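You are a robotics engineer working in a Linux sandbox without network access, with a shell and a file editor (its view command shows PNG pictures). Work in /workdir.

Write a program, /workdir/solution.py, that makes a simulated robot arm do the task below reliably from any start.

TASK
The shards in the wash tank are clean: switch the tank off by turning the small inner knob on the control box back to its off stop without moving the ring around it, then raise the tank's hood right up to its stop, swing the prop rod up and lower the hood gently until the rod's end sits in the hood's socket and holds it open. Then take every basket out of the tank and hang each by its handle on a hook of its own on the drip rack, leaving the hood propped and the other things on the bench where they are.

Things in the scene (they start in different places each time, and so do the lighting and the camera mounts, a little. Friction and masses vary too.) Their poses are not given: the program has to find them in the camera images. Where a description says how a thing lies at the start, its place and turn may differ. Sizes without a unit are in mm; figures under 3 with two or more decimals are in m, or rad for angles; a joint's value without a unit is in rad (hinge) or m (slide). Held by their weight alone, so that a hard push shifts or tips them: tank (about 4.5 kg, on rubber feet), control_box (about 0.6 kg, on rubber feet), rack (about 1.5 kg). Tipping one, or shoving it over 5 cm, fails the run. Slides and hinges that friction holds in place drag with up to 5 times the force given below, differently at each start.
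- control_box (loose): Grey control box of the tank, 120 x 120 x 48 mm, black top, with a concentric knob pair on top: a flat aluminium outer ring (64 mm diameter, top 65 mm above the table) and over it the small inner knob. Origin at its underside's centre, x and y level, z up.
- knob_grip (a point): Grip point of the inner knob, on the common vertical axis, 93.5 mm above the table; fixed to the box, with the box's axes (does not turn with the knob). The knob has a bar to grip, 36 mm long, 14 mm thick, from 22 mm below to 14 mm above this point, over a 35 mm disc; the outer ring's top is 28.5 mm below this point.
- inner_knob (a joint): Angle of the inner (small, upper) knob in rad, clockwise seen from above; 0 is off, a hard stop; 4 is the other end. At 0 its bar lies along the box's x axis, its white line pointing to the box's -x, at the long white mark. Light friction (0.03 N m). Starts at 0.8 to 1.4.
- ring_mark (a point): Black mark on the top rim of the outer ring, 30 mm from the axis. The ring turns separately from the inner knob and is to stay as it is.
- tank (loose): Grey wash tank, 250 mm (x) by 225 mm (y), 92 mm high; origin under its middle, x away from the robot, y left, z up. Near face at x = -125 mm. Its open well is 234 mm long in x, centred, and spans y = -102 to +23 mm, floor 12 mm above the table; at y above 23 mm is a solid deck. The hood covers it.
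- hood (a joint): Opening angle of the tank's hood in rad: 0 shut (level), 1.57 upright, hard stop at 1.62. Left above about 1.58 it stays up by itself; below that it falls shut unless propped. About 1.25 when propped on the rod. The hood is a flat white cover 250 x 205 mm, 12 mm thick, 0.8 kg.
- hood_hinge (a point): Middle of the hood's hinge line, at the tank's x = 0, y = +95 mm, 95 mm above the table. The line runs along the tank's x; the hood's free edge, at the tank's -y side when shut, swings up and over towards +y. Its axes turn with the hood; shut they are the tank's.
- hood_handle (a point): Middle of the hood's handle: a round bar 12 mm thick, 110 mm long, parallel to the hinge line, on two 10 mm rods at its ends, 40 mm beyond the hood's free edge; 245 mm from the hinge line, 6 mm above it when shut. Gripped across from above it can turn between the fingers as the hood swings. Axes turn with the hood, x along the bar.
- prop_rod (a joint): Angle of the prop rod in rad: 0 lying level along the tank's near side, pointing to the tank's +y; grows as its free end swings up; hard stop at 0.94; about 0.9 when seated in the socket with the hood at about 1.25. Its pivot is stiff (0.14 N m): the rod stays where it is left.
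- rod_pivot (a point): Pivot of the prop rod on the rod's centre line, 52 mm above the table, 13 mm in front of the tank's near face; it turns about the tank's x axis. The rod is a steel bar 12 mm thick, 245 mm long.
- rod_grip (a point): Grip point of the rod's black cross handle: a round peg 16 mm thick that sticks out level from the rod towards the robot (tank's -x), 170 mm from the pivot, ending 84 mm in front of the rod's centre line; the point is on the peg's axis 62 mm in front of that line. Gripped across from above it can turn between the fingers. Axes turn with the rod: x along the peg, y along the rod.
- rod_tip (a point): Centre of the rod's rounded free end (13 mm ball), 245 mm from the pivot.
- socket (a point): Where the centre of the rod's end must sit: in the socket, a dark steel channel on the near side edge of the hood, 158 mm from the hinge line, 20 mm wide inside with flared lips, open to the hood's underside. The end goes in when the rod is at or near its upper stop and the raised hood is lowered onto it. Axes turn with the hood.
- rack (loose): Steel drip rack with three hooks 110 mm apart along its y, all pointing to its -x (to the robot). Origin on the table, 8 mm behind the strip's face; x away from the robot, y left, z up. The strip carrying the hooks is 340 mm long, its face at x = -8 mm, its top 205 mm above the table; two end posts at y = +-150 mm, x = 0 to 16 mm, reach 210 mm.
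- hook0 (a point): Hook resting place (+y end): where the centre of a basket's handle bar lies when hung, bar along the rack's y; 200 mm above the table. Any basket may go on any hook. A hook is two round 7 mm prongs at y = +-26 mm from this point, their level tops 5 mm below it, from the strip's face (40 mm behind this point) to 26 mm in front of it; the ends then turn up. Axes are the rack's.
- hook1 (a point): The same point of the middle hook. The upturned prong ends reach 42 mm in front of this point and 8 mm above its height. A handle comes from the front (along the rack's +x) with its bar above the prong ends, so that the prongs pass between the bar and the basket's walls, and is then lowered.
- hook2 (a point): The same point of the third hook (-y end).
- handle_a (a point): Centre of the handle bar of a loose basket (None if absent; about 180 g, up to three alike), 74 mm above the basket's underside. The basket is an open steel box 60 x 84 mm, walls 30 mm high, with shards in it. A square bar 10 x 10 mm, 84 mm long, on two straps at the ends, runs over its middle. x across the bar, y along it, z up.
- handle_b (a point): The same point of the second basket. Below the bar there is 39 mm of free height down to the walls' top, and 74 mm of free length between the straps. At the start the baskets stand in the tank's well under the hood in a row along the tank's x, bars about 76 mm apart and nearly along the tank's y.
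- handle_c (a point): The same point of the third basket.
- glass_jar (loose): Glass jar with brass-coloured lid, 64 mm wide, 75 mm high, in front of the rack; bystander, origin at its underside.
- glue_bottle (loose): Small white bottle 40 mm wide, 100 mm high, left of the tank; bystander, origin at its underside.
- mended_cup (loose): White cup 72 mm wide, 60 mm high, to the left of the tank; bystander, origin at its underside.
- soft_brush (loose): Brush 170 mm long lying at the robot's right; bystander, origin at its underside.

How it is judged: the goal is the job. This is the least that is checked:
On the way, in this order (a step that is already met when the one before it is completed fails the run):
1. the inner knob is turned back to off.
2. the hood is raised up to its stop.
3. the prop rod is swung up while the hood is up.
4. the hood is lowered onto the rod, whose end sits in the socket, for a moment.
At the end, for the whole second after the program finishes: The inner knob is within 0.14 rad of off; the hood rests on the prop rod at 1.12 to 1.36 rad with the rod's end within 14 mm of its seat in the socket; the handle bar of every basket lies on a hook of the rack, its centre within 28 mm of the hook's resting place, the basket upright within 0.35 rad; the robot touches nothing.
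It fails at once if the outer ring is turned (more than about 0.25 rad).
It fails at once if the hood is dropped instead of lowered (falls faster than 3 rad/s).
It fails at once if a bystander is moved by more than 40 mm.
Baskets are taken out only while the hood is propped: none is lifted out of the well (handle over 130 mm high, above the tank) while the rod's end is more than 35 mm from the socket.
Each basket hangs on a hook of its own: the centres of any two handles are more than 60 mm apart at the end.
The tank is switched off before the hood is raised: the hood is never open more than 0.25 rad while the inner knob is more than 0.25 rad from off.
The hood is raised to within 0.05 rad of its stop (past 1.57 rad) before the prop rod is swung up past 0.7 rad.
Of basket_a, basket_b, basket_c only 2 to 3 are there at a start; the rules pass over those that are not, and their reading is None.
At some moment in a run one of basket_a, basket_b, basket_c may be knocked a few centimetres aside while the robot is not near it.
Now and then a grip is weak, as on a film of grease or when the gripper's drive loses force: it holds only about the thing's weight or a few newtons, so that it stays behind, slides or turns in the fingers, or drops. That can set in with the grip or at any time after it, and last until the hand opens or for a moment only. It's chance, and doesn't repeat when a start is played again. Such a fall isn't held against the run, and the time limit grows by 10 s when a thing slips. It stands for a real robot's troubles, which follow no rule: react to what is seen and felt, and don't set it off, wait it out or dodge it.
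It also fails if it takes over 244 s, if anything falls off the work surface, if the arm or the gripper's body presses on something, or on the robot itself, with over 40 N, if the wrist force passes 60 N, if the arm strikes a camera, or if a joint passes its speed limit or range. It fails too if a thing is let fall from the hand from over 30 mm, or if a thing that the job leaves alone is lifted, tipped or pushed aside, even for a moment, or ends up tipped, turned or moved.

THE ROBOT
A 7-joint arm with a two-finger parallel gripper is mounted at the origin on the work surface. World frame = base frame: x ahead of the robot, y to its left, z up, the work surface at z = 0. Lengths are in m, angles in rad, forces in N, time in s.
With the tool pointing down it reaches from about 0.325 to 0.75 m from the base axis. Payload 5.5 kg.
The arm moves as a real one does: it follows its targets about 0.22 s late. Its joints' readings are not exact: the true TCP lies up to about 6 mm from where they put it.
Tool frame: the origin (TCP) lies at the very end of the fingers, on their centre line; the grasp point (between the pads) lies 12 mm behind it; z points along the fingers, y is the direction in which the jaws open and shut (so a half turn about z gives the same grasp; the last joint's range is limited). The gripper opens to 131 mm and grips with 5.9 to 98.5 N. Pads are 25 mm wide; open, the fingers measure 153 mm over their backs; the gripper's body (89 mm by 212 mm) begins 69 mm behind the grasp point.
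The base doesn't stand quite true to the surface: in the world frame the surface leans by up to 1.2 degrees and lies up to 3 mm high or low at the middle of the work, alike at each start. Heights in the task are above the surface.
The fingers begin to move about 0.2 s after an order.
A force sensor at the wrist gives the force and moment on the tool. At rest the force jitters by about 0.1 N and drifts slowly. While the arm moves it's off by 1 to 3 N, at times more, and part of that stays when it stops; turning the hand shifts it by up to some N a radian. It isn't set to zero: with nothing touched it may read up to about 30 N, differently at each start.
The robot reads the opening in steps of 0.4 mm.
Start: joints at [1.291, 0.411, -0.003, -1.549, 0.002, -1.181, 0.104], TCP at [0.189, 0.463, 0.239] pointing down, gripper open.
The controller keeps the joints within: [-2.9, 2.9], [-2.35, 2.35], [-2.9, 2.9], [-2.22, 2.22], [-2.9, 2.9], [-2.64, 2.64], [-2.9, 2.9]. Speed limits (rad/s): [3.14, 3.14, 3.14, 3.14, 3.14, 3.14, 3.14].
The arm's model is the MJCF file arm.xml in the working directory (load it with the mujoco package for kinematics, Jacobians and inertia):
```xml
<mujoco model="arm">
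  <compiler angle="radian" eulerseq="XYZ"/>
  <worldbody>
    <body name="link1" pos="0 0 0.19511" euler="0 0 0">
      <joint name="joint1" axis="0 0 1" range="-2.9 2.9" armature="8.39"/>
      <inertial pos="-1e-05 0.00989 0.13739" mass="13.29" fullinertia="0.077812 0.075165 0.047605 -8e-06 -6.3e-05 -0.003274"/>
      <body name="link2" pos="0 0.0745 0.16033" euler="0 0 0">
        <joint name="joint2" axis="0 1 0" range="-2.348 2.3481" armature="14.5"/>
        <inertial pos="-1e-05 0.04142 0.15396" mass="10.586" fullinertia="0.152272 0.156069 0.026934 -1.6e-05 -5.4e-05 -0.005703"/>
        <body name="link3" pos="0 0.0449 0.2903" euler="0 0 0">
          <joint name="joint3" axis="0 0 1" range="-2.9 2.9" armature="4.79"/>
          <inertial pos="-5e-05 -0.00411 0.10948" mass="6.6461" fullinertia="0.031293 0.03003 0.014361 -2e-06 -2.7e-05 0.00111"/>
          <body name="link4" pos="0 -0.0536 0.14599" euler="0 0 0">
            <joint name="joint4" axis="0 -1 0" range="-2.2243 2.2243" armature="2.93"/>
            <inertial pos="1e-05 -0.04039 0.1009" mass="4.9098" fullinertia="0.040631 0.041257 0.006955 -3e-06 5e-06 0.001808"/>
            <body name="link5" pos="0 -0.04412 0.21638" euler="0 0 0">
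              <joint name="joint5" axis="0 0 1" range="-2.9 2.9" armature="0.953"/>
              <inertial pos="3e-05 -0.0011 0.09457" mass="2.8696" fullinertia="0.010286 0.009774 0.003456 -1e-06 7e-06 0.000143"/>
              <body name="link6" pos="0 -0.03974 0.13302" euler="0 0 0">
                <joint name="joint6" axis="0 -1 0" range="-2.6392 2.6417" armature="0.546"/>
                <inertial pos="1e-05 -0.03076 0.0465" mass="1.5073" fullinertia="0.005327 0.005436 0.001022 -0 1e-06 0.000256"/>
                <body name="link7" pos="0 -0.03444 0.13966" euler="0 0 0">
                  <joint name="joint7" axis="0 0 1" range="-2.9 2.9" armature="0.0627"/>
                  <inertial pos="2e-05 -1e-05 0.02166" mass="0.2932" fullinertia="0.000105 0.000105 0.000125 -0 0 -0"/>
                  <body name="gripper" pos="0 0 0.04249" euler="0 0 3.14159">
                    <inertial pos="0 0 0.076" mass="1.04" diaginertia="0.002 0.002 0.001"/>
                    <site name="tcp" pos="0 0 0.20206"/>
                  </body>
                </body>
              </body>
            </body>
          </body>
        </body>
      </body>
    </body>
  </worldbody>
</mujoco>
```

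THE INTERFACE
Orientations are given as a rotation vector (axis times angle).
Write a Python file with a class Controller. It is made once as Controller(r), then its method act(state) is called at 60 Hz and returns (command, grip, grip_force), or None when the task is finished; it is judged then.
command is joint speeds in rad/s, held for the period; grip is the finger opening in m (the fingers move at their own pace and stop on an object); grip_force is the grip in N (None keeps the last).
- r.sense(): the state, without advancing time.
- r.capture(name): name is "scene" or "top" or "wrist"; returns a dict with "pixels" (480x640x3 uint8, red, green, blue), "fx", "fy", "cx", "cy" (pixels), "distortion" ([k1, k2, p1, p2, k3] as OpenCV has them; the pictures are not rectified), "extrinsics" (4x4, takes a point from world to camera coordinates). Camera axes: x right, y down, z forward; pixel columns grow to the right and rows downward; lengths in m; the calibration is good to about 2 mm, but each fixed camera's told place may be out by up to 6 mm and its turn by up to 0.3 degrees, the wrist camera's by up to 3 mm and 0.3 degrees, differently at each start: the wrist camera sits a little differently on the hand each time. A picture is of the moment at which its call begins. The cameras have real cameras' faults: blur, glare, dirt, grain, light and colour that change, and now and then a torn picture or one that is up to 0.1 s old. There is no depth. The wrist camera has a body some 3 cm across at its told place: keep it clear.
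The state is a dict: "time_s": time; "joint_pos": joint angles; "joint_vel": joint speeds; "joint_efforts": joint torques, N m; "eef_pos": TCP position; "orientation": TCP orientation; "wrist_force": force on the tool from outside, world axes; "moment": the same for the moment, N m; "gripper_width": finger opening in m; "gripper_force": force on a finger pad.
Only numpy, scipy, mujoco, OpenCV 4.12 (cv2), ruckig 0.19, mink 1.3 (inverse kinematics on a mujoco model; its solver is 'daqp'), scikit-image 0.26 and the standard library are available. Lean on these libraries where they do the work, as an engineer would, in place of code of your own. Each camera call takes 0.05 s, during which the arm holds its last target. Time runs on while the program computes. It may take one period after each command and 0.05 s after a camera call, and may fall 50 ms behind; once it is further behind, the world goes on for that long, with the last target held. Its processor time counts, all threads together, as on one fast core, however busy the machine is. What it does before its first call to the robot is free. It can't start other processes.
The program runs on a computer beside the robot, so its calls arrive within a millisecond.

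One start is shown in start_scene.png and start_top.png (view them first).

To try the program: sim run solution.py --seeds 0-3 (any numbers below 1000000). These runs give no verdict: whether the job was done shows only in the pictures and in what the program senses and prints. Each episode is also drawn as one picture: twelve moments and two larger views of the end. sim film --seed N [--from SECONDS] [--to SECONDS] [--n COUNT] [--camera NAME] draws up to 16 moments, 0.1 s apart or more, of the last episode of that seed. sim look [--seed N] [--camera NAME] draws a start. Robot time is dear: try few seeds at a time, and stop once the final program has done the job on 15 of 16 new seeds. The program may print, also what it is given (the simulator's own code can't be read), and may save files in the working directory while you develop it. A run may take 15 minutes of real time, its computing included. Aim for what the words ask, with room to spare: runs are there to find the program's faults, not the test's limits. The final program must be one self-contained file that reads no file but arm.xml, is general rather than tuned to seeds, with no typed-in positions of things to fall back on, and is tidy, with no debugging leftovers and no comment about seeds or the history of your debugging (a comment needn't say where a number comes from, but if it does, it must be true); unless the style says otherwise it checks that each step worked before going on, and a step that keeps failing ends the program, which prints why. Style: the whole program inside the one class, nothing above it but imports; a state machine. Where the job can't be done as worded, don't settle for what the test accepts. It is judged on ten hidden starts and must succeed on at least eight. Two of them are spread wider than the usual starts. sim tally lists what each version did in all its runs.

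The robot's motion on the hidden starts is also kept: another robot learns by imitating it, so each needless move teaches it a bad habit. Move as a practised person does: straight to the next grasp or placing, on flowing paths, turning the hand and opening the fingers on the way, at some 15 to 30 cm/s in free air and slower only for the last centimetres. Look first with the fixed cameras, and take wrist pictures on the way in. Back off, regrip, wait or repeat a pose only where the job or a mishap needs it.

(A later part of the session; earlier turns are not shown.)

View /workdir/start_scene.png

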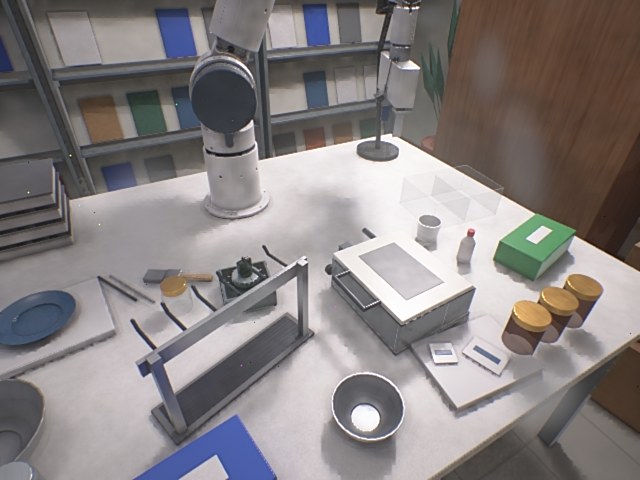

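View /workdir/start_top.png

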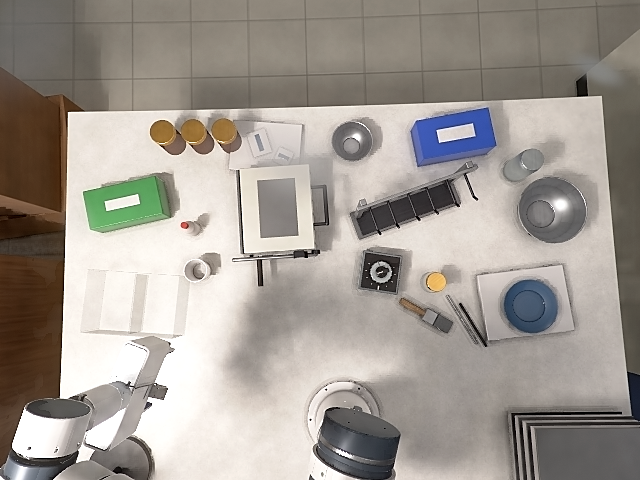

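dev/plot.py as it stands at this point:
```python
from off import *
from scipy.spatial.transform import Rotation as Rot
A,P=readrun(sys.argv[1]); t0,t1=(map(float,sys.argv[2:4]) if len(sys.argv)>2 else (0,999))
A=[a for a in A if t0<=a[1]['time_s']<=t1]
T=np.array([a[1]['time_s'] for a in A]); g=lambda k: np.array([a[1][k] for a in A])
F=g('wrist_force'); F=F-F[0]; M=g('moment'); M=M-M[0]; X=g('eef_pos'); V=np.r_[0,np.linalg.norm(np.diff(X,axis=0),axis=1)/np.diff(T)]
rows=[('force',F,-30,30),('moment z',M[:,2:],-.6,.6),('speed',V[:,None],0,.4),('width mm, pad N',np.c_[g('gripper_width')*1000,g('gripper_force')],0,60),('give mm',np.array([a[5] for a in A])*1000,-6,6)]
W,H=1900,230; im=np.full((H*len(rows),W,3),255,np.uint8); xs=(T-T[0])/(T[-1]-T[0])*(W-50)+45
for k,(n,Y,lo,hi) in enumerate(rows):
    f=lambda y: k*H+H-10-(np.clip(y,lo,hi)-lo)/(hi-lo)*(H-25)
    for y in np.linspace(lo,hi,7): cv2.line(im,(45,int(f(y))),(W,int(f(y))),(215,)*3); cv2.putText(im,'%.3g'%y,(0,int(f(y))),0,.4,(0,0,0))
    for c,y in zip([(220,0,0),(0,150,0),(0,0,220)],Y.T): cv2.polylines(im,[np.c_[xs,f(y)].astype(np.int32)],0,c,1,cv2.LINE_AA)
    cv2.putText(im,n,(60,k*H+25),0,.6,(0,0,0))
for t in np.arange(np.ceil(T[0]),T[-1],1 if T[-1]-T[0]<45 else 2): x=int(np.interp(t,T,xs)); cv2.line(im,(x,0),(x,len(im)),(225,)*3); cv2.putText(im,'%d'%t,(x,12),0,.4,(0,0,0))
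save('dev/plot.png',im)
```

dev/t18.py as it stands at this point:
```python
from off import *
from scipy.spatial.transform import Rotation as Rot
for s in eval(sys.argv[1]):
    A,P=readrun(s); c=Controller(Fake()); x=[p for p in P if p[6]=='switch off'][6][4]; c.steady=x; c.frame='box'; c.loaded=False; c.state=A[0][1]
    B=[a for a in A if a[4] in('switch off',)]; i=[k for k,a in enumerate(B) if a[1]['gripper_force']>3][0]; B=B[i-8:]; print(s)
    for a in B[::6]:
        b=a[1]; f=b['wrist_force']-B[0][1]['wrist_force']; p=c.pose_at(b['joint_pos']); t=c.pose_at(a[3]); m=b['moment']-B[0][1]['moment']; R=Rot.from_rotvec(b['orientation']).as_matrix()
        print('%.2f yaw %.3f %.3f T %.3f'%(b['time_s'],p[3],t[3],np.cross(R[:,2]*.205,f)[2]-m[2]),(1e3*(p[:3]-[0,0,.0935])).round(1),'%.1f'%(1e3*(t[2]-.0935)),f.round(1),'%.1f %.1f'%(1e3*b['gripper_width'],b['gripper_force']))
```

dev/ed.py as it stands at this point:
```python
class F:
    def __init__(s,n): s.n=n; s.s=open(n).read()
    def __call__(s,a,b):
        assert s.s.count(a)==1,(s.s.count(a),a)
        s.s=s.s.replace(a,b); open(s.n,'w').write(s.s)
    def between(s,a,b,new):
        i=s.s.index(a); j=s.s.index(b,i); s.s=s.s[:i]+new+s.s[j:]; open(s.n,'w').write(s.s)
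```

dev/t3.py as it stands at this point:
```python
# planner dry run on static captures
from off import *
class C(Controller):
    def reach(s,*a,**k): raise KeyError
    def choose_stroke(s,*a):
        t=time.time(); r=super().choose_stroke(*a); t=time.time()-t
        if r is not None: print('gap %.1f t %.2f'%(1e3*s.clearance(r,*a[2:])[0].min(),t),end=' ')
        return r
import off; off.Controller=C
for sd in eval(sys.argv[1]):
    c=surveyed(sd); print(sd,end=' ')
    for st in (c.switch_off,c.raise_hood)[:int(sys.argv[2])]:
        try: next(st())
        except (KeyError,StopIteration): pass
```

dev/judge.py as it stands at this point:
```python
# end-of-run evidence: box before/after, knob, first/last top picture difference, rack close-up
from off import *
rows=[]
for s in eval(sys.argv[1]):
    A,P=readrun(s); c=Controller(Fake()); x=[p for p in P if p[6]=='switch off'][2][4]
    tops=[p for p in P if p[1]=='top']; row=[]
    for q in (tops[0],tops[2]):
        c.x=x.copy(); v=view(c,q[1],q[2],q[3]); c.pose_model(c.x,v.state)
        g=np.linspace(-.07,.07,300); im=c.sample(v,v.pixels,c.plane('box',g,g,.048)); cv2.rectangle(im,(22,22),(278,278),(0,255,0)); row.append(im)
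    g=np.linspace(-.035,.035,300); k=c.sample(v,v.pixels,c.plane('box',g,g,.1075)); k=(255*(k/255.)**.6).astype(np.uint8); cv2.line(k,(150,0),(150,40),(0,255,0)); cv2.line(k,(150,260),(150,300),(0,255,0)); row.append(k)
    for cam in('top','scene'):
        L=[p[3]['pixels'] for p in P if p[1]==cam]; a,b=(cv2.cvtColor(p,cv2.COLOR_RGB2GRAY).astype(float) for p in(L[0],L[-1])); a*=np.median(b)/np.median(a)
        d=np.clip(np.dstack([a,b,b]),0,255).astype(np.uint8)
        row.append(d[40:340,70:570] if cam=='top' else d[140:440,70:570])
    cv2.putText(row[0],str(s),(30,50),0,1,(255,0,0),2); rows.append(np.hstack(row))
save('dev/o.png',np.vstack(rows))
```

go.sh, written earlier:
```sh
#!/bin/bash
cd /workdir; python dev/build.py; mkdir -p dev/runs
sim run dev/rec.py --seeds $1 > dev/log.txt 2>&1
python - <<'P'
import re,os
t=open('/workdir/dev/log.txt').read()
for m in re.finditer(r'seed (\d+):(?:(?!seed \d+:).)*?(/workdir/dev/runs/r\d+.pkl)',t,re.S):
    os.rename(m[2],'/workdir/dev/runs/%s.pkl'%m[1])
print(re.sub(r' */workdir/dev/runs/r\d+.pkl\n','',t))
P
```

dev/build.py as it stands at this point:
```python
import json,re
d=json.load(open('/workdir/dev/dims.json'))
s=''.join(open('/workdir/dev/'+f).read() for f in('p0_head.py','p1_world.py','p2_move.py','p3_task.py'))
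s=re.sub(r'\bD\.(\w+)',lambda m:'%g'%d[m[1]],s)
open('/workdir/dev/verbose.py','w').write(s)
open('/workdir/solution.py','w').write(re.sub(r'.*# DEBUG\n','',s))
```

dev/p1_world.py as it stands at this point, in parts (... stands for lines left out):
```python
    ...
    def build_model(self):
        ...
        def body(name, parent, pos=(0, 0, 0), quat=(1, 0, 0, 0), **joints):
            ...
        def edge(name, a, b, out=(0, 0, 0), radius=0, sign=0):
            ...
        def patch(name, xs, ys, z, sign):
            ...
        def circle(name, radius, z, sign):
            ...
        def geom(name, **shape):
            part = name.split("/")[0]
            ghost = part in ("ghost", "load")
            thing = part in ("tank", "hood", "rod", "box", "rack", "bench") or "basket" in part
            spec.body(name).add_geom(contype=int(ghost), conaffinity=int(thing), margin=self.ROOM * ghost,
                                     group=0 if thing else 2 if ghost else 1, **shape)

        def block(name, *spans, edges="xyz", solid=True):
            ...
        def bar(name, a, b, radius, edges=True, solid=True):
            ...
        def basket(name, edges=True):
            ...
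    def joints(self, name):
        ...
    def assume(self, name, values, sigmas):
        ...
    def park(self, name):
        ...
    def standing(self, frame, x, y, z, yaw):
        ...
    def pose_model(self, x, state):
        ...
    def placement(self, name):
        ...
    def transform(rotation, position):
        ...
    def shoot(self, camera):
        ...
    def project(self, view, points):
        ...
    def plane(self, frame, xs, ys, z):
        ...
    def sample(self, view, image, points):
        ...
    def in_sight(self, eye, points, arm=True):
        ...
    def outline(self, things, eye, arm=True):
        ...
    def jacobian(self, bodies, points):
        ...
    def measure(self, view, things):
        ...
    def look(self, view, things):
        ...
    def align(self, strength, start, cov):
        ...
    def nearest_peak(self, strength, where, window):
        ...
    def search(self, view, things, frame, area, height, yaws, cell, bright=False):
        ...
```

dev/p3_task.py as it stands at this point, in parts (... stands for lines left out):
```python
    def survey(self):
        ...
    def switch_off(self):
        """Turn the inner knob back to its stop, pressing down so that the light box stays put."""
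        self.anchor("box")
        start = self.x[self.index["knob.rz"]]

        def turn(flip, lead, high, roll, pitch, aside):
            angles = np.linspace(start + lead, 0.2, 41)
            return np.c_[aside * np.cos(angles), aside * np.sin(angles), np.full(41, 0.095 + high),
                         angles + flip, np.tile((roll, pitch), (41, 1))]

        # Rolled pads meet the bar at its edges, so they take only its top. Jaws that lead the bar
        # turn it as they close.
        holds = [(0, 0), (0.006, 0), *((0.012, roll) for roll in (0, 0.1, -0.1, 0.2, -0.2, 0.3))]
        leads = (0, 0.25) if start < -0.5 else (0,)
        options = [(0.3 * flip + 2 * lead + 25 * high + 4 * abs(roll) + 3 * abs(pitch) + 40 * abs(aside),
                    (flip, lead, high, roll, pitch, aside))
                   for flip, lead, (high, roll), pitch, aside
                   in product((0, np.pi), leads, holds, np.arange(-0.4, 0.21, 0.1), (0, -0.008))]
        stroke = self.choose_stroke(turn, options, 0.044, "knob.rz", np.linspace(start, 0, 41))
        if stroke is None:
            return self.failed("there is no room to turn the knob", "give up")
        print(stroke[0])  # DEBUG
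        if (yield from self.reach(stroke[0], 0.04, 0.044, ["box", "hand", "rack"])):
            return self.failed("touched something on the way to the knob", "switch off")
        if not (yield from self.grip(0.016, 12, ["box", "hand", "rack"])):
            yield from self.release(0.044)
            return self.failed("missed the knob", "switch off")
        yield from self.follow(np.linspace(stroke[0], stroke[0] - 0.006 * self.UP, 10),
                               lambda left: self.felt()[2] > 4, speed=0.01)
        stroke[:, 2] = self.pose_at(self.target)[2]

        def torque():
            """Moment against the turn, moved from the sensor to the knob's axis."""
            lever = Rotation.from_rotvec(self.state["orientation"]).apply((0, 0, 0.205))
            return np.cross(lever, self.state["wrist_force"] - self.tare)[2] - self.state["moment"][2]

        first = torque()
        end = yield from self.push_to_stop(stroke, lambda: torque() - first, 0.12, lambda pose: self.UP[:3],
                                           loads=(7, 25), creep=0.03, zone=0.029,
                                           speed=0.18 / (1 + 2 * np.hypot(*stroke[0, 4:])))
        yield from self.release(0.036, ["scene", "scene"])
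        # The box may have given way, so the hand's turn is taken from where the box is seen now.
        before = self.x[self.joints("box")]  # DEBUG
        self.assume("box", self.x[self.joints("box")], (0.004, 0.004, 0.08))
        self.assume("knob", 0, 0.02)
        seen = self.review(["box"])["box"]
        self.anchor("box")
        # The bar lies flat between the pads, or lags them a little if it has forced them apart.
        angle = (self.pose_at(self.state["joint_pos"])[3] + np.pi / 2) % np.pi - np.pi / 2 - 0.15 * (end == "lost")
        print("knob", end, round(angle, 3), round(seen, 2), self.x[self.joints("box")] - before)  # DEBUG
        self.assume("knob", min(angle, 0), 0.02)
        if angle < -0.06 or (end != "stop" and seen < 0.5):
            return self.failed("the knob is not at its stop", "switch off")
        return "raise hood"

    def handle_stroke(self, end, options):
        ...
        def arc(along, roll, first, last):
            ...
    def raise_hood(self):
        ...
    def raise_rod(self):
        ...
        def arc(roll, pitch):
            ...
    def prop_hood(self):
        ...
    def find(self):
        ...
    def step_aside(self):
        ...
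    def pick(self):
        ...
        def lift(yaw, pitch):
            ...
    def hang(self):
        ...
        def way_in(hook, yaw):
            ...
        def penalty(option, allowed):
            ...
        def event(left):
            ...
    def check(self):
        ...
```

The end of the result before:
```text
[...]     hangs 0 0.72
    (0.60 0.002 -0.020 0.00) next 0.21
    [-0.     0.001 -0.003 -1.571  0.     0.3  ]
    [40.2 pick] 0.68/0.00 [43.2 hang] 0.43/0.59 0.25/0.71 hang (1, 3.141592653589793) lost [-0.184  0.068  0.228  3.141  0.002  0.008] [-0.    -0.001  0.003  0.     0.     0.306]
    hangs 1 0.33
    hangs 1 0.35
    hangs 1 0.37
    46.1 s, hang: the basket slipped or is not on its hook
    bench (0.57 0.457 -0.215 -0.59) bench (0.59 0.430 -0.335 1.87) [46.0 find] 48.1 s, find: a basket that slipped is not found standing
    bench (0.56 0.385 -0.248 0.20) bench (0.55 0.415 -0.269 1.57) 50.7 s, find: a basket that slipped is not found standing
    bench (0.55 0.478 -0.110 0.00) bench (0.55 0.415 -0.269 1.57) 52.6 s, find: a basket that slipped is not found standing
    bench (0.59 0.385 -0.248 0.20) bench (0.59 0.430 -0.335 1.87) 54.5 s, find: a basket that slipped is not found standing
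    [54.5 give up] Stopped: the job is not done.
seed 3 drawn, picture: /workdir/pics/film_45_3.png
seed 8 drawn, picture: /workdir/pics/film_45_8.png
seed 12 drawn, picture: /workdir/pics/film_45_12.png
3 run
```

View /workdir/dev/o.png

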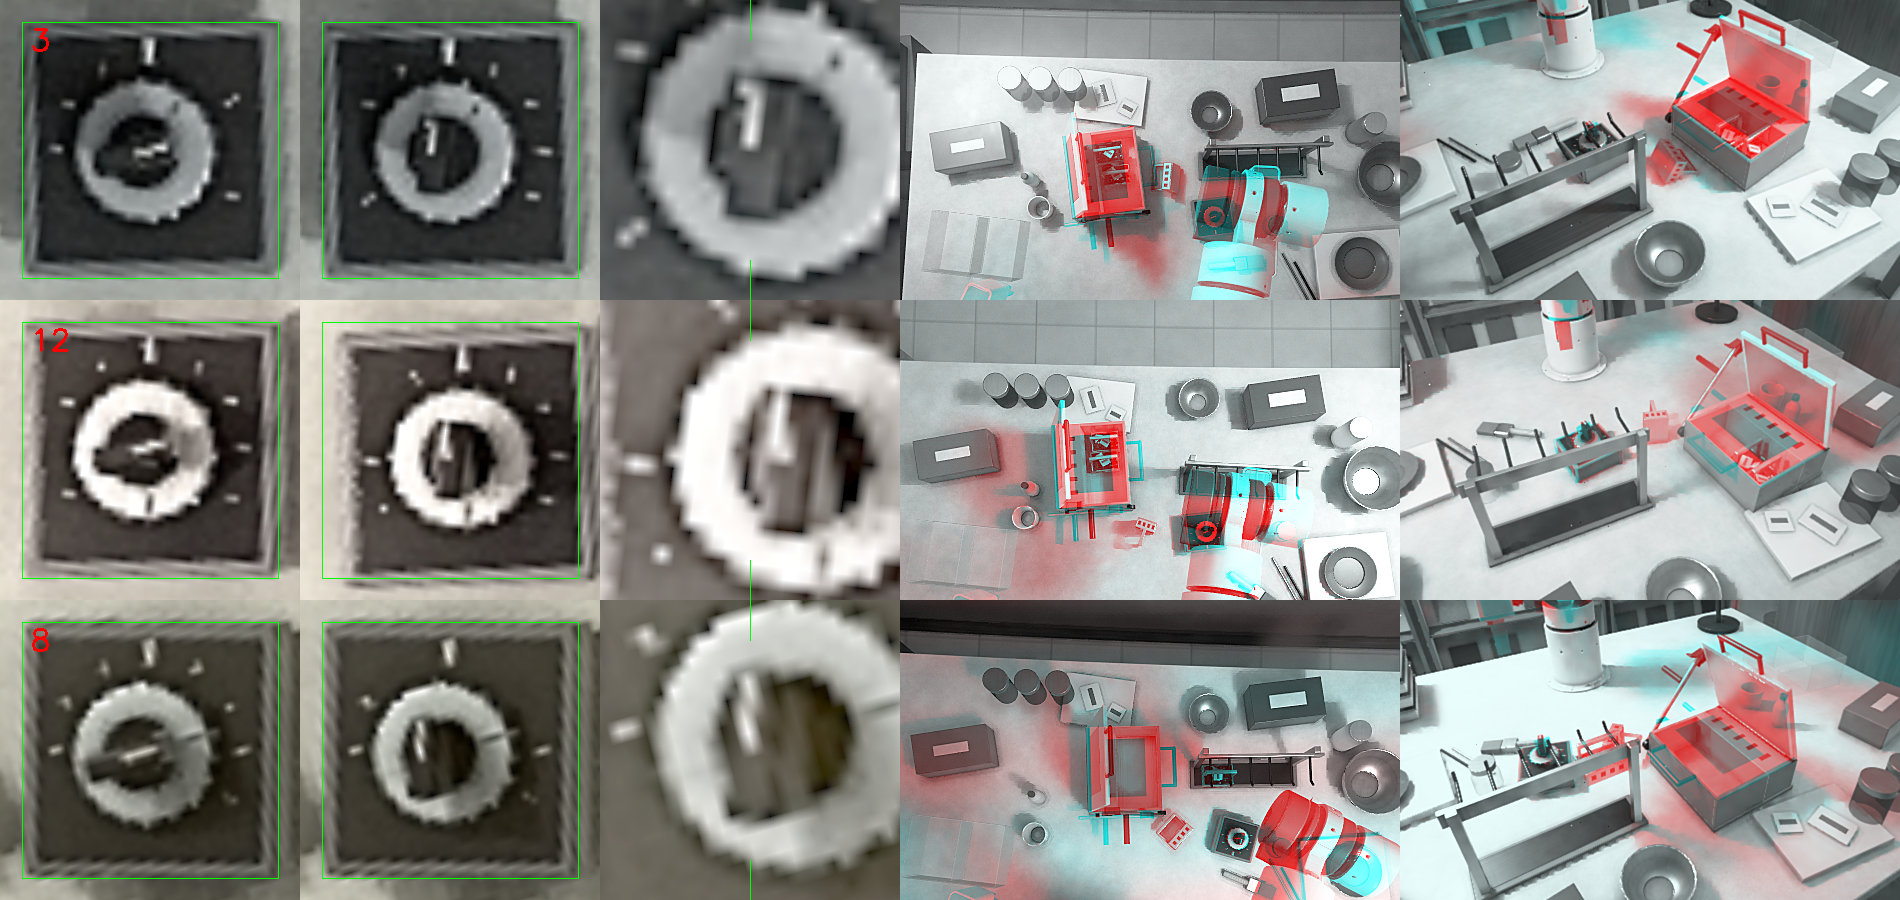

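```bash
cd /workdir/dev && python plot.py 12 3 26 && python t18.py "[12]" | awk 'NR%2==0'
```

View /workdir/dev/plot.png

View /workdir/pics/film_45_3.png

```text
4.88 yaw -1.247 -1.249 T 0.000 [-0.1  0.7 14.4] 13.6 [0. 0. 0.] 41.4 0.0
5.08 yaw -1.249 -1.249 T 0.012 [-0.1  0.7 13.6] 13.4 [0.1 1.4 0.7] 16.1 11.6
5.28 yaw -1.249 -1.235 T 0.014 [ 0.   0.5 13.6] 12.4 [-2.4  3.9  7.4] 16.1 12.0
5.47 yaw -1.230 -1.132 T 0.084 [ 0.   0.4 13.2] 12.4 [-5.6  6.5 24.2] 16.1 13.2
5.67 yaw -1.140 -0.986 T 0.077 [-0.1  0.1 13.1] 12.6 [-2.9  9.9 24.9] 16.1 12.9
5.88 yaw -1.006 -0.840 T 0.099 [-0.2 -0.2 13. ] 12.6 [-0.3  9.4 24.3] 16.1 12.8
6.08 yaw -0.861 -0.693 T 0.139 [-0.3 -0.4 13. ] 12.6 [-1.4  7.9 25.2] 16.1 12.8
6.28 yaw -0.716 -0.547 T 0.209 [-0.3 -0.5 13. ] 12.9 [-2.5  6.5 25.5] 16.1 12.9
6.47 yaw -0.569 -0.401 T 0.203 [-0.3 -0.7 13.1] 13.0 [ 0.6  4.8 23.2] 16.1 12.9
6.67 yaw -0.423 -0.254 T 0.264 [-0.3 -0.9 13.1] 13.0 [-1.   2.8 24.1] 16.1 12.9
6.88 yaw -0.277 -0.113 T 0.306 [-0.2 -1.1 13.1] 13.0 [-0.8  2.  24.6] 16.1 13.1
7.08 yaw -0.144 -0.022 T 0.315 [ 0.1 -1.1 13. ] 13.1 [-2.4 -3.9 26.2] 16.1 13.5
7.28 yaw -0.047 0.029 T 0.372 [ 0.1 -1.2 13. ] 13.3 [-3.  -4.1 25. ] 16.1 13.5
7.47 yaw 0.012 0.066 T 0.380 [ 0.1 -1.3 13.1] 13.3 [-1.7 -4.2 23.2] 16.1 13.3
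7.67 yaw 0.052 0.052 T 0.483 [ 0.2 -1.3 13.1] 13.1 [-1.2 -4.4 21.8] 16.1 13.6
```

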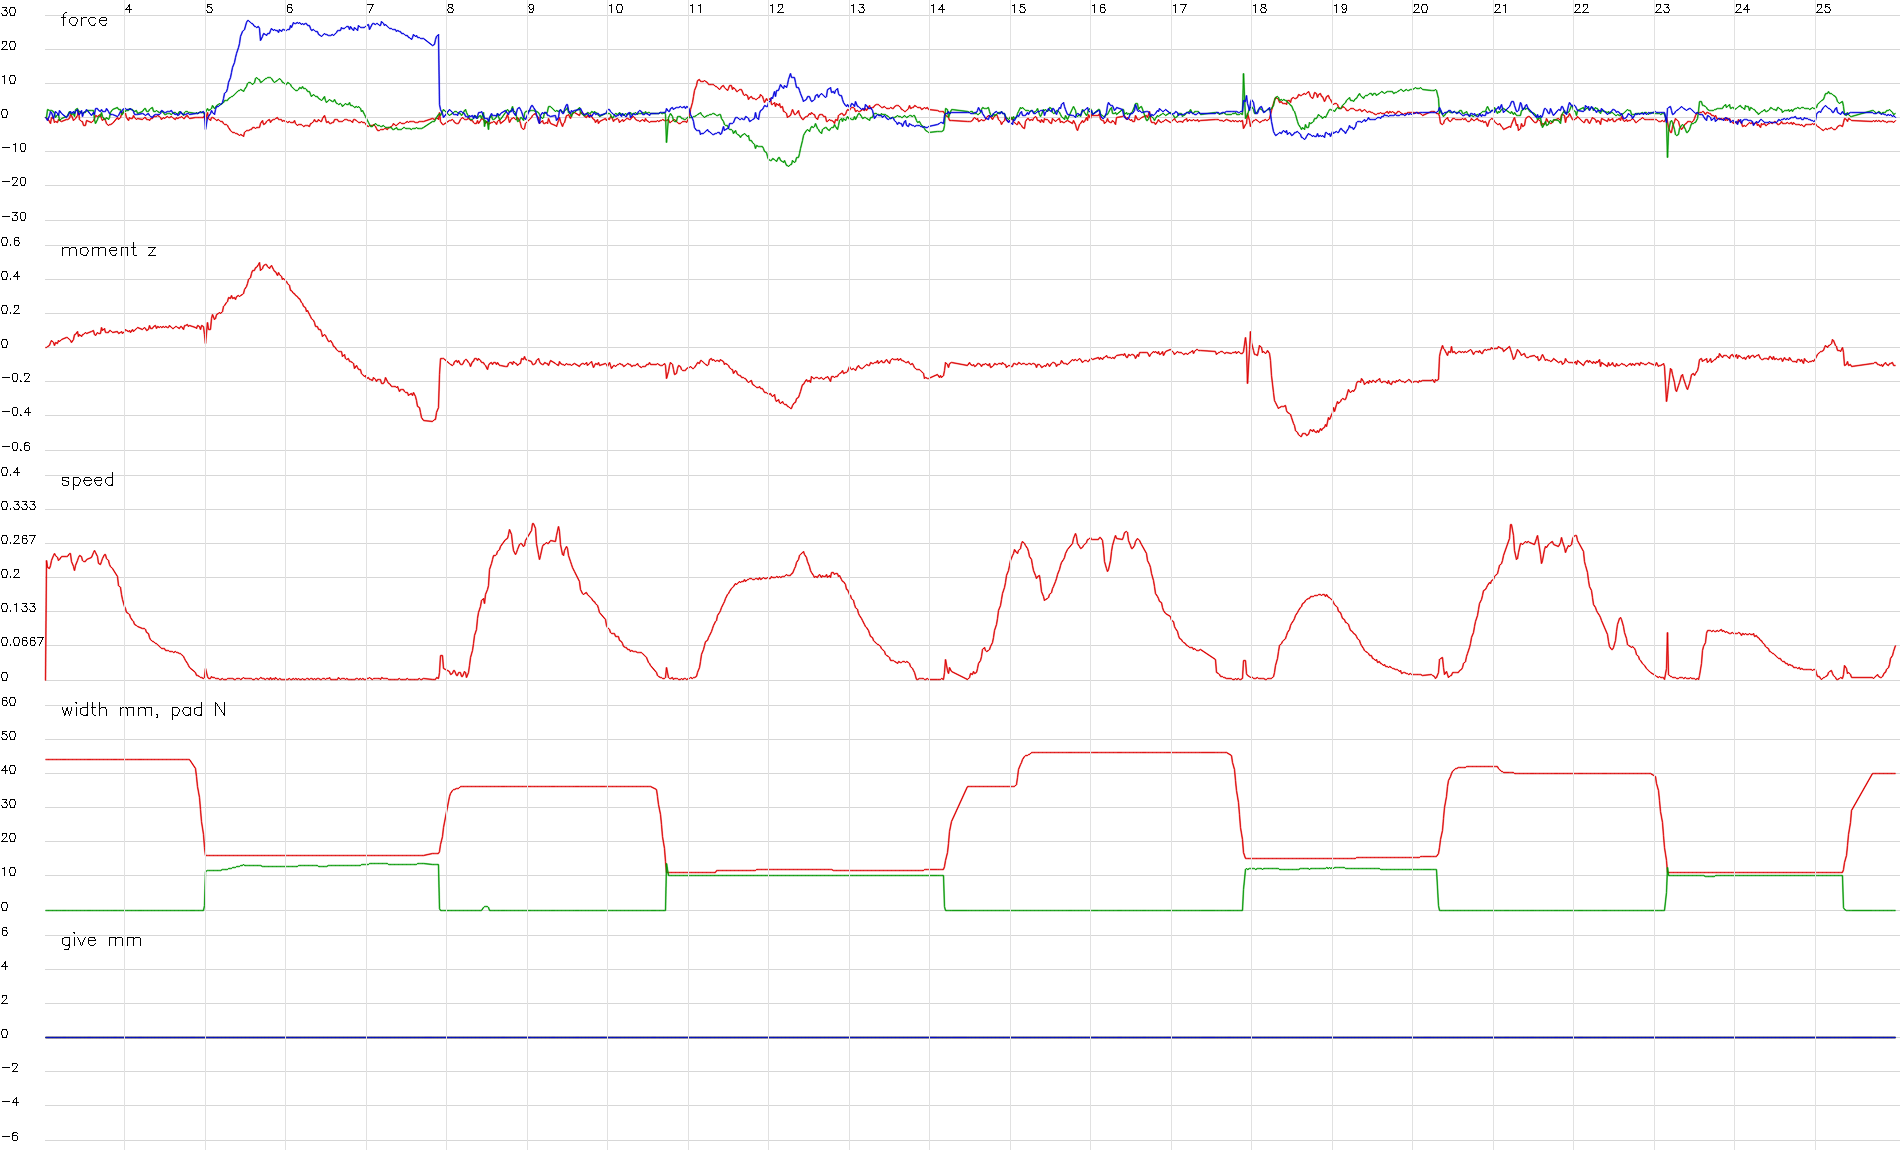

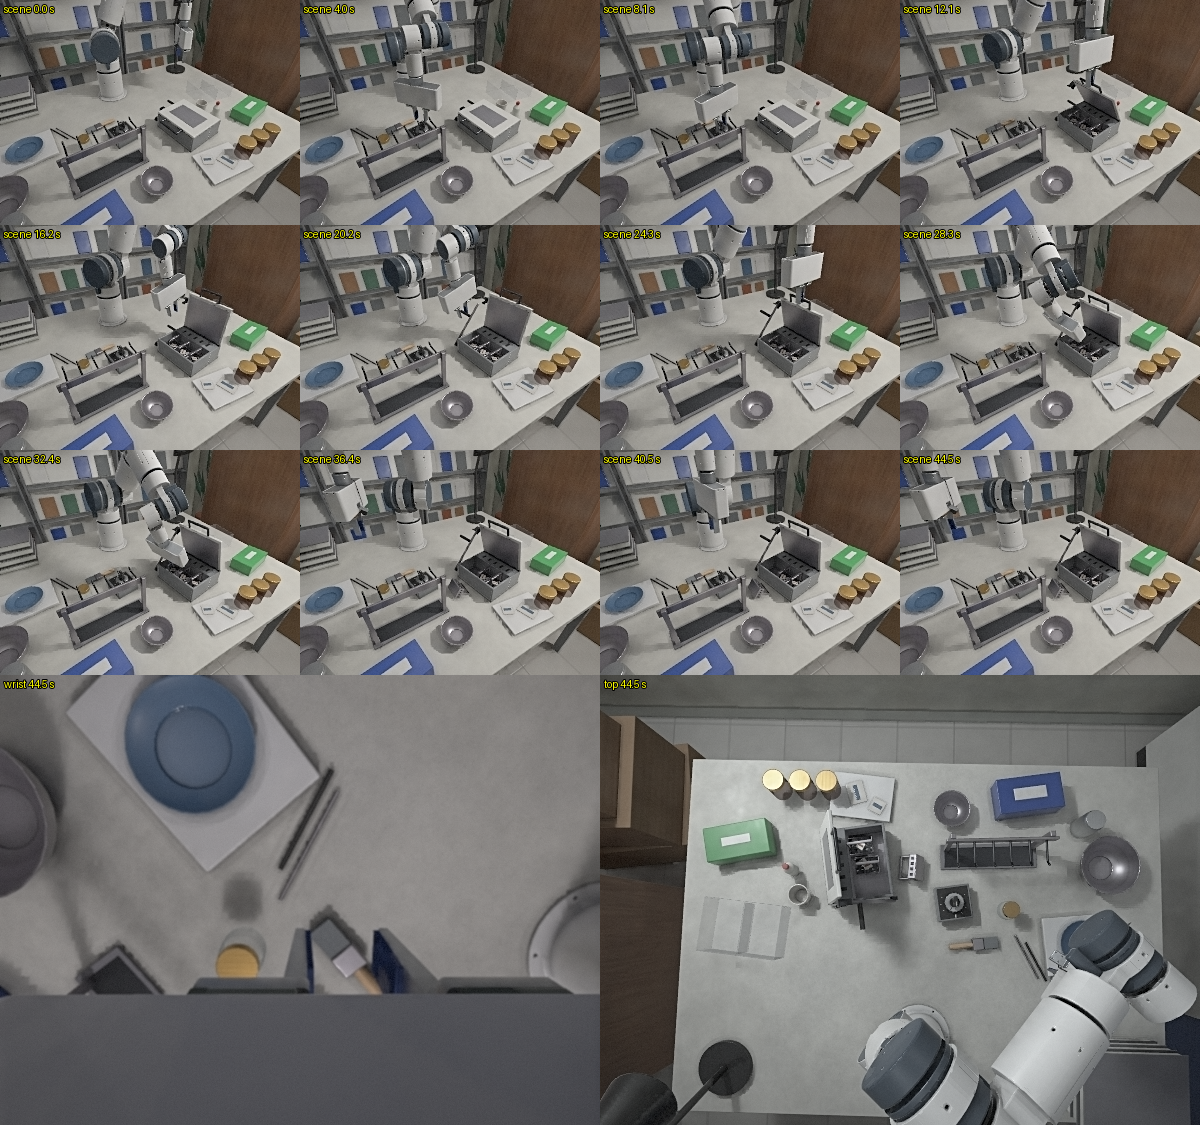

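```bash
cd /workdir/dev && for s in 3 12 8; do cp -r runs/$s runs/drop$s; done; cat > e7.py <<'E'
from ed import F
w=F('p1_world.py')
w('"rod", "box", "rack", "bench")','"rod", "box", "knob", "rack", "bench")')
t=F('p3_task.py')
t('np.linspace(start + lead, 0.2, 41)','np.linspace(start + lead, 0.2 + lead / 2, 41)')
t('loads=(7, 25), creep=0.03, zone=0.029,','loads=(7, 18), creep=0.03, zone=0.17 * (np.sin(stroke[-1, 3] % np.pi) - 0.03),')
t.between('        first = torque()','        # The box may have','''        first, past = torque(), stroke[-1, 3] % np.pi
        end = yield from self.push_to_stop(stroke, lambda: torque() - first, 0.12, lambda pose: self.UP[:3],
                                           loads=(7, 18), creep=0.03, zone=0.17 * (past - 0.03),
                                           speed=0.18 / (1 + 2 * np.hypot(*stroke[0, 4:])))
        # A bar that lags the pads holds them apart.
        lag = max(self.state["gripper_width"] - 0.0145 - 0.012 * abs(stroke[0, 4]), 0) / 0.025
        yield from self.release(0.036, ["scene", "scene"])
''')
t('''        # The bar lies flat between the pads, or lags them a little if it has forced them apart.
''','')
t('- 0.15 * (end == "lost")','- lag')
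t('round(angle, 3), round(seen, 2)','round(angle, 3), round(lag, 2), round(seen, 2)')
E
python e7.py; python t3.py "range(24)" 2 | cut -c1-150; echo "{}" > fault.txt; ./go.sh 100-103 | grep -v -E "^ *(propped|next|hangs)"; python judge.py "range(100,104)"
```

View /workdir/dev/o.png

```text
0 gap 20.0 t 0.00 [ 0.    -0.     0.095 -0.89   0.    -0.   ]
gap 20.0 t 0.00 [ 0.0008 -0.15    0.093   0.      0.     -0.1   ]
1 gap 20.0 t 0.00 [ 0.    -0.     0.095 -1.11   0.    -0.   ]
gap 14.3 t 0.01 [ 0.0035 -0.15    0.0938  0.      0.     -0.45  ]
2 gap 20.0 t 0.00 [ 0.    -0.     0.095 -1.07   0.    -0.   ]
gap 20.0 t 0.00 [ 0.0008 -0.15    0.093   0.      0.     -0.1   ]
3 gap 19.2 t 0.01 [ 0.    -0.     0.095 -1.04   0.    -0.   ]
gap 20.0 t 0.00 [ 0.0008 -0.15    0.093   0.      0.     -0.1   ]
4 gap 20.0 t 0.00 [ 0.    -0.     0.095 -0.93   0.    -0.   ]
gap 20.0 t 0.00 [ 0.0008 -0.15    0.093   0.      0.     -0.1   ]
5 gap 11.8 t 0.00 [ 0.    -0.     0.095 -1.23   0.    -0.   ]
gap 20.0 t 0.00 [ 0.0008 -0.15    0.093   0.      0.     -0.1   ]
6 gap 13.3 t 0.00 [ 0.    -0.     0.095 -0.85   0.    -0.   ]
gap 20.0 t 0.00 [ 0.0008 -0.15    0.093   0.      0.     -0.1   ]
7 gap 14.4 t 0.01 [ 0.    -0.     0.095 -0.85   0.    -0.1  ]
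gap 20.0 t 0.00 [ 0.0008 -0.15    0.093   0.      0.     -0.1   ]
8 gap 20.0 t 0.00 [ 0.    -0.     0.095 -1.21   0.    -0.   ]
gap 10.2 t 0.37 [-0.0292 -0.1527  0.0935  0.     -0.35   -0.1   ]
9 gap 11.5 t 0.00 [ 0.    -0.     0.095 -0.87   0.    -0.   ]
gap 20.0 t 0.00 [ 0.0008 -0.15    0.093   0.      0.     -0.1   ]
10 gap 14.1 t 0.03 [ 0.    -0.     0.095 -0.54   0.    -0.1  ]
gap 14.1 t 0.04 [-0.0012 -0.15    0.0931  0.      0.      0.15  ]
11 gap 20.0 t 0.00 [ 0.    -0.     0.095 -1.05   0.    -0.   ]
gap 20.0 t 0.00 [ 0.0008 -0.15    0.093   0.      0.     -0.1   ]
12 gap 9.9 t 0.18 [ 0.    -0.     0.107 -1.25   0.2   -0.1  ]
gap 12.2 t 0.00 [ 0.0008 -0.15    0.093   0.      0.     -0.1   ]
13 gap 20.0 t 0.00 [ 0.    -0.     0.095 -1.13   0.    -0.   ]
gap 20.0 t 0.00 [ 0.0008 -0.15    0.093   0.      0.     -0.1   ]
14 gap 20.0 t 0.00 [ 0.    -0.     0.095 -1.19   0.    -0.   ]
gap 20.0 t 0.00 [ 0.0008 -0.15    0.093   0.      0.     -0.1   ]
15 gap 15.9 t 0.07 [ 0.    -0.     0.095 -0.82   0.    -0.2  ]
gap 20.0 t 0.00 [ 0.0008 -0.15    0.093   0.      0.     -0.1   ]
16 gap 12.0 t 0.03 [ 0.    -0.     0.107 -1.39  -0.1   -0.   ]
gap 20.0 t 0.00 [ 0.0008 -0.15    0.093   0.      0.     -0.1   ]
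17 gap 11.7 t 0.01 [ 0.    -0.     0.095 -0.85   0.    -0.1  ]
gap 12.6 t 0.31 [ 0.0138 -0.1527  0.0936  0.     -0.35    0.15  ]
18 gap 11.0 t 0.09 [ 0.    -0.     0.107 -1.29   0.2   -0.   ]
gap 3.0 t 0.48 [ 0.0288 -0.1516  0.0932  0.     -0.2     0.15  ]
19 gap 20.0 t 0.00 [ 0.    -0.     0.095 -1.13   0.    -0.   ]
gap 20.0 t 0.00 [ 0.0008 -0.15    0.093   0.      0.     -0.1   ]
20 gap 11.3 t 0.58 [-0.0042  0.0068  0.107  -1.02    0.3    -0.2   ]
gap 20.0 t 0.02 [ 0.0008 -0.1516  0.0932  0.     -0.2    -0.1   ]
21 gap 12.7 t 0.03 [ 0.    -0.     0.107 -1.27  -0.1   -0.   ]
gap 20.0 t 0.00 [ 0.0008 -0.15    0.093   0.      0.     -0.1   ]
22 gap 20.0 t 0.00 [ 0.    -0.     0.095 -1.27   0.    -0.   ]
gap 7.6 t 0.42 [-0.028  -0.1515  0.0934  0.     -0.2    -0.25  ]
23 gap 10.5 t 0.00 [ 0.    -0.     0.095 -1.23   0.    -0.   ]
gap 20.0 t 0.03 [ 0.0008 -0.1516  0.0932  0.     -0.2    -0.1   ]
seed 100: ran (41.93 s, 1.37 s of it while the program computed)
  peaks (forces smoothed over 0.04 s; joint_speed as a share of its limit): {'wrist_N': 17.37, 'joint_speed': 0.58}
  printed:
    [ 0.    -0.     0.095 -0.87   0.    -0.   ]
    [0.0 switch off] knob stop 0.022 0.0 0.76 [ 0.001 -0.    -0.013]
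    [ 0.001 -0.153  0.094  0.    -0.35  -0.1  ]
    [6.8 raise hood] hood stop 1.62
    [13.3 raise rod] rod 0.926
    [19.0 prop hood] prop stop
    (0.58 0.036 -0.024 0.00) (0.52 -0.076 -0.034 0.00) next 0.13
    [-0.     0.002 -0.002 -1.571  0.     0.6  ]
    [24.3 pick] 0.51/0.00 [28.1 hang] 0.43/0.65 0.29/0.58 0.14/0.66 0.03/0.63 hang (0, 3.141592653589793) stop [-0.047  0.11   0.199 -3.141  0.     0.003] [ 0.    -0.     0.002  0.     0.     0.603]
    (0.53 0.034 -0.018 0.00) next 0.18
    [-0.     0.001 -0.003 -1.571  0.     0.25 ]
    [31.7 pick] 0.64/0.00 [34.8 hang] 0.43/0.70 0.26/0.63 0.12/0.69 0.02/0.47 hang (1, 3.141592653589793) stop [-0.048 -0.002  0.2    3.14   0.004  0.002] [0.    0.001 0.003 0.    0.    0.221]
    [39.2 check] hangs 0 0.7
    [40.2 done] The job is done.
seed 101: ran (50.02 s, 1.67 s of it while the program computed)
  peaks (forces smoothed over 0.04 s; joint_speed as a share of its limit): {'wrist_N': 25.78, 'joint_speed': 0.62}
  printed:
    [ 0.    -0.     0.095 -0.93   0.    -0.   ]
    [0.0 switch off] knob stop 0.016 0.0 0.72 [ 0.002  0.    -0.006]
    [ 0.003 -0.151  0.094  0.    -0.2   -0.45 ]
    [6.8 raise hood] hood stop 1.616
    [13.2 raise rod] rod 0.916
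    [19.0 prop hood] prop stop
    (0.73 -0.002 -0.040 0.00) (0.63 0.074 -0.040 0.00) (0.57 -0.078 -0.048 0.06) next 0.00
    [-0.     0.001 -0.003 -1.571  0.     0.45 ]
    [24.0 pick] 0.52/0.00 [27.7 hang] 0.43/0.22 0.29/0.74 0.15/0.65 0.04/0.58 hang (0, 3.141592653589793) stop [-0.048  0.109  0.202 -3.141  0.002  0.001] [-0.     0.007  0.006  0.     0.     0.483]
    (0.68 0.074 -0.040 -0.06) (0.63 -0.002 -0.040 -0.06) next 0.16
    [-0.     0.    -0.003 -1.571  0.     0.1  ]
    [31.3 pick] 0.70/0.00 [34.3 hang] 0.43/0.67 0.26/0.74 0.12/0.78 0.02/0.56 hang (1, 3.141592653589793) stop [-0.048 -0.001  0.2    3.139  0.002  0.001] [-0.    -0.     0.003  0.     0.     0.104]
    (0.62 -0.002 -0.040 0.00) next 0.18
    [-0.     0.    -0.003 -1.571  0.     0.1  ]
    [39.0 pick] 0.76/0.00 [42.4 hang] 0.43/0.70 0.26/0.69 0.11/0.69 0.02/0.57 hang (2, 3.141592653589793) stop [-0.048 -0.111  0.2    3.141  0.001  0.001] [0.    0.001 0.003 0.    0.    0.104]
    [47.2 check] hangs 0 0.71
    [48.2 done] The job is done.
seed 102: ran (45.37 s, 1.55 s of it while the program computed)
  peaks (forces smoothed over 0.04 s; joint_speed as a share of its limit): {'wrist_N': 31.61, 'joint_speed': 0.44}
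  printed:
    [ 0.    -0.     0.107 -0.81  -0.2   -0.   ]
    [0.0 switch off] knob stop 0.03 0.0 0.71 [-0.    -0.001  0.001]
    [ 0.001 -0.15   0.093  0.     0.    -0.1  ]
    [6.8 raise hood] hood stop 1.627
    [12.8 raise rod] rod 0.912
    [18.8 prop hood] prop stop
    (0.43 0.082 -0.026 0.06) (0.42 -0.076 -0.046 0.00) next 0.12
    [-0.     0.001 -0.003 -1.571  0.     0.5  ]
    [23.9 pick] 0.88/0.00 [27.7 hang] 0.43/0.76 0.34/0.74 0.26/0.73 0.18/0.79 0.13/0.73 0.06/0.69 0.03/0.60 hang (0, 3.141592653589793) stop [-0.048  0.11   0.2    3.141 -0.    -0.   ] [-0.    -0.002  0.003  0.     0.     0.502]
    (0.48 0.084 -0.024 -0.06) next 0.13
    [-0.     0.001 -0.003 -1.571  0.     0.2  ]
    [32.7 pick] 1.04/0.00 [36.8 hang] 0.43/0.65 0.34/0.63 0.25/0.73 0.18/0.73 0.14/0.73 0.06/0.66 0.02/0.54 hang (1, 3.141592653589793) stop [-0.049 -0.001  0.201  3.14   0.001 -0.001] [0.    0.001 0.004 0.    0.    0.196]
    [42.7 check] hangs 0 0.7
    [43.6 done] The job is done.
seed 103: ran (51.12 s, 2.27 s of it while the program computed)
  peaks (forces smoothed over 0.04 s; joint_speed as a share of its limit): {'wrist_N': 21.17, 'joint_speed': 0.51}
  printed:
    [ 0.    -0.     0.095 -1.17   0.    -0.   ]
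    [0.0 switch off] knob stop -0.032 0.0 0.66 [0.    0.001 0.047]
    [ 0.    -0.154  0.094  0.    -0.5    0.   ]
    [7.0 raise hood] hood stop 1.619
    [14.0 raise rod] rod 0.918
    [20.0 prop hood] prop stop
    (0.64 0.074 -0.046 0.00) (0.55 0.014 -0.064 0.00) (0.54 -0.080 -0.046 -0.06) next 0.00
    [-0.     0.001 -0.003 -1.571  0.     0.5  ]
    [25.1 pick] 0.57/0.00 [28.9 hang] 0.43/0.69 0.27/0.50 0.13/0.64 0.02/0.49 hang (0, 3.141592653589793) stop [-0.047  0.11   0.2   -3.141  0.001  0.003] [0.    0.001 0.004 0.    0.    0.505]
    (0.70 0.076 -0.048 0.00) (0.59 0.014 -0.064 0.00) next 0.18
    [-0.     0.    -0.003 -1.571  0.     0.05 ]
    [32.9 pick] 0.69/0.00 [35.9 hang] 0.43/0.62 0.25/0.55 0.11/0.63 0.02/0.37 hang (1, 3.141592653589793) stop [-0.047 -0.002  0.201  3.14   0.003  0.002] [-0.    -0.     0.004  0.     0.     0.053]
    (0.66 0.006 -0.064 0.00) next 0.17
    [-0.     0.    -0.003 -1.571  0.     0.   ]
    [40.5 pick] 0.74/0.00 [43.7 hang] 0.43/0.67 0.26/0.74 0.10/0.76 0.02/0.45 hang (2, 3.141592653589793) stop [-0.048 -0.111  0.201  3.141  0.002  0.001] [-0.    -0.     0.004  0.     0.     0.001]
    [48.4 check] hangs 0 0.7
    [49.3 done] The job is done.
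seed 100 drawn, picture: /workdir/pics/film_49_100.png
seed 101 drawn, picture: /workdir/pics/film_49_101.png
seed 102 drawn, picture: /workdir/pics/film_49_102.png
seed 103 drawn, picture: /workdir/pics/film_49_103.png
4 run
```

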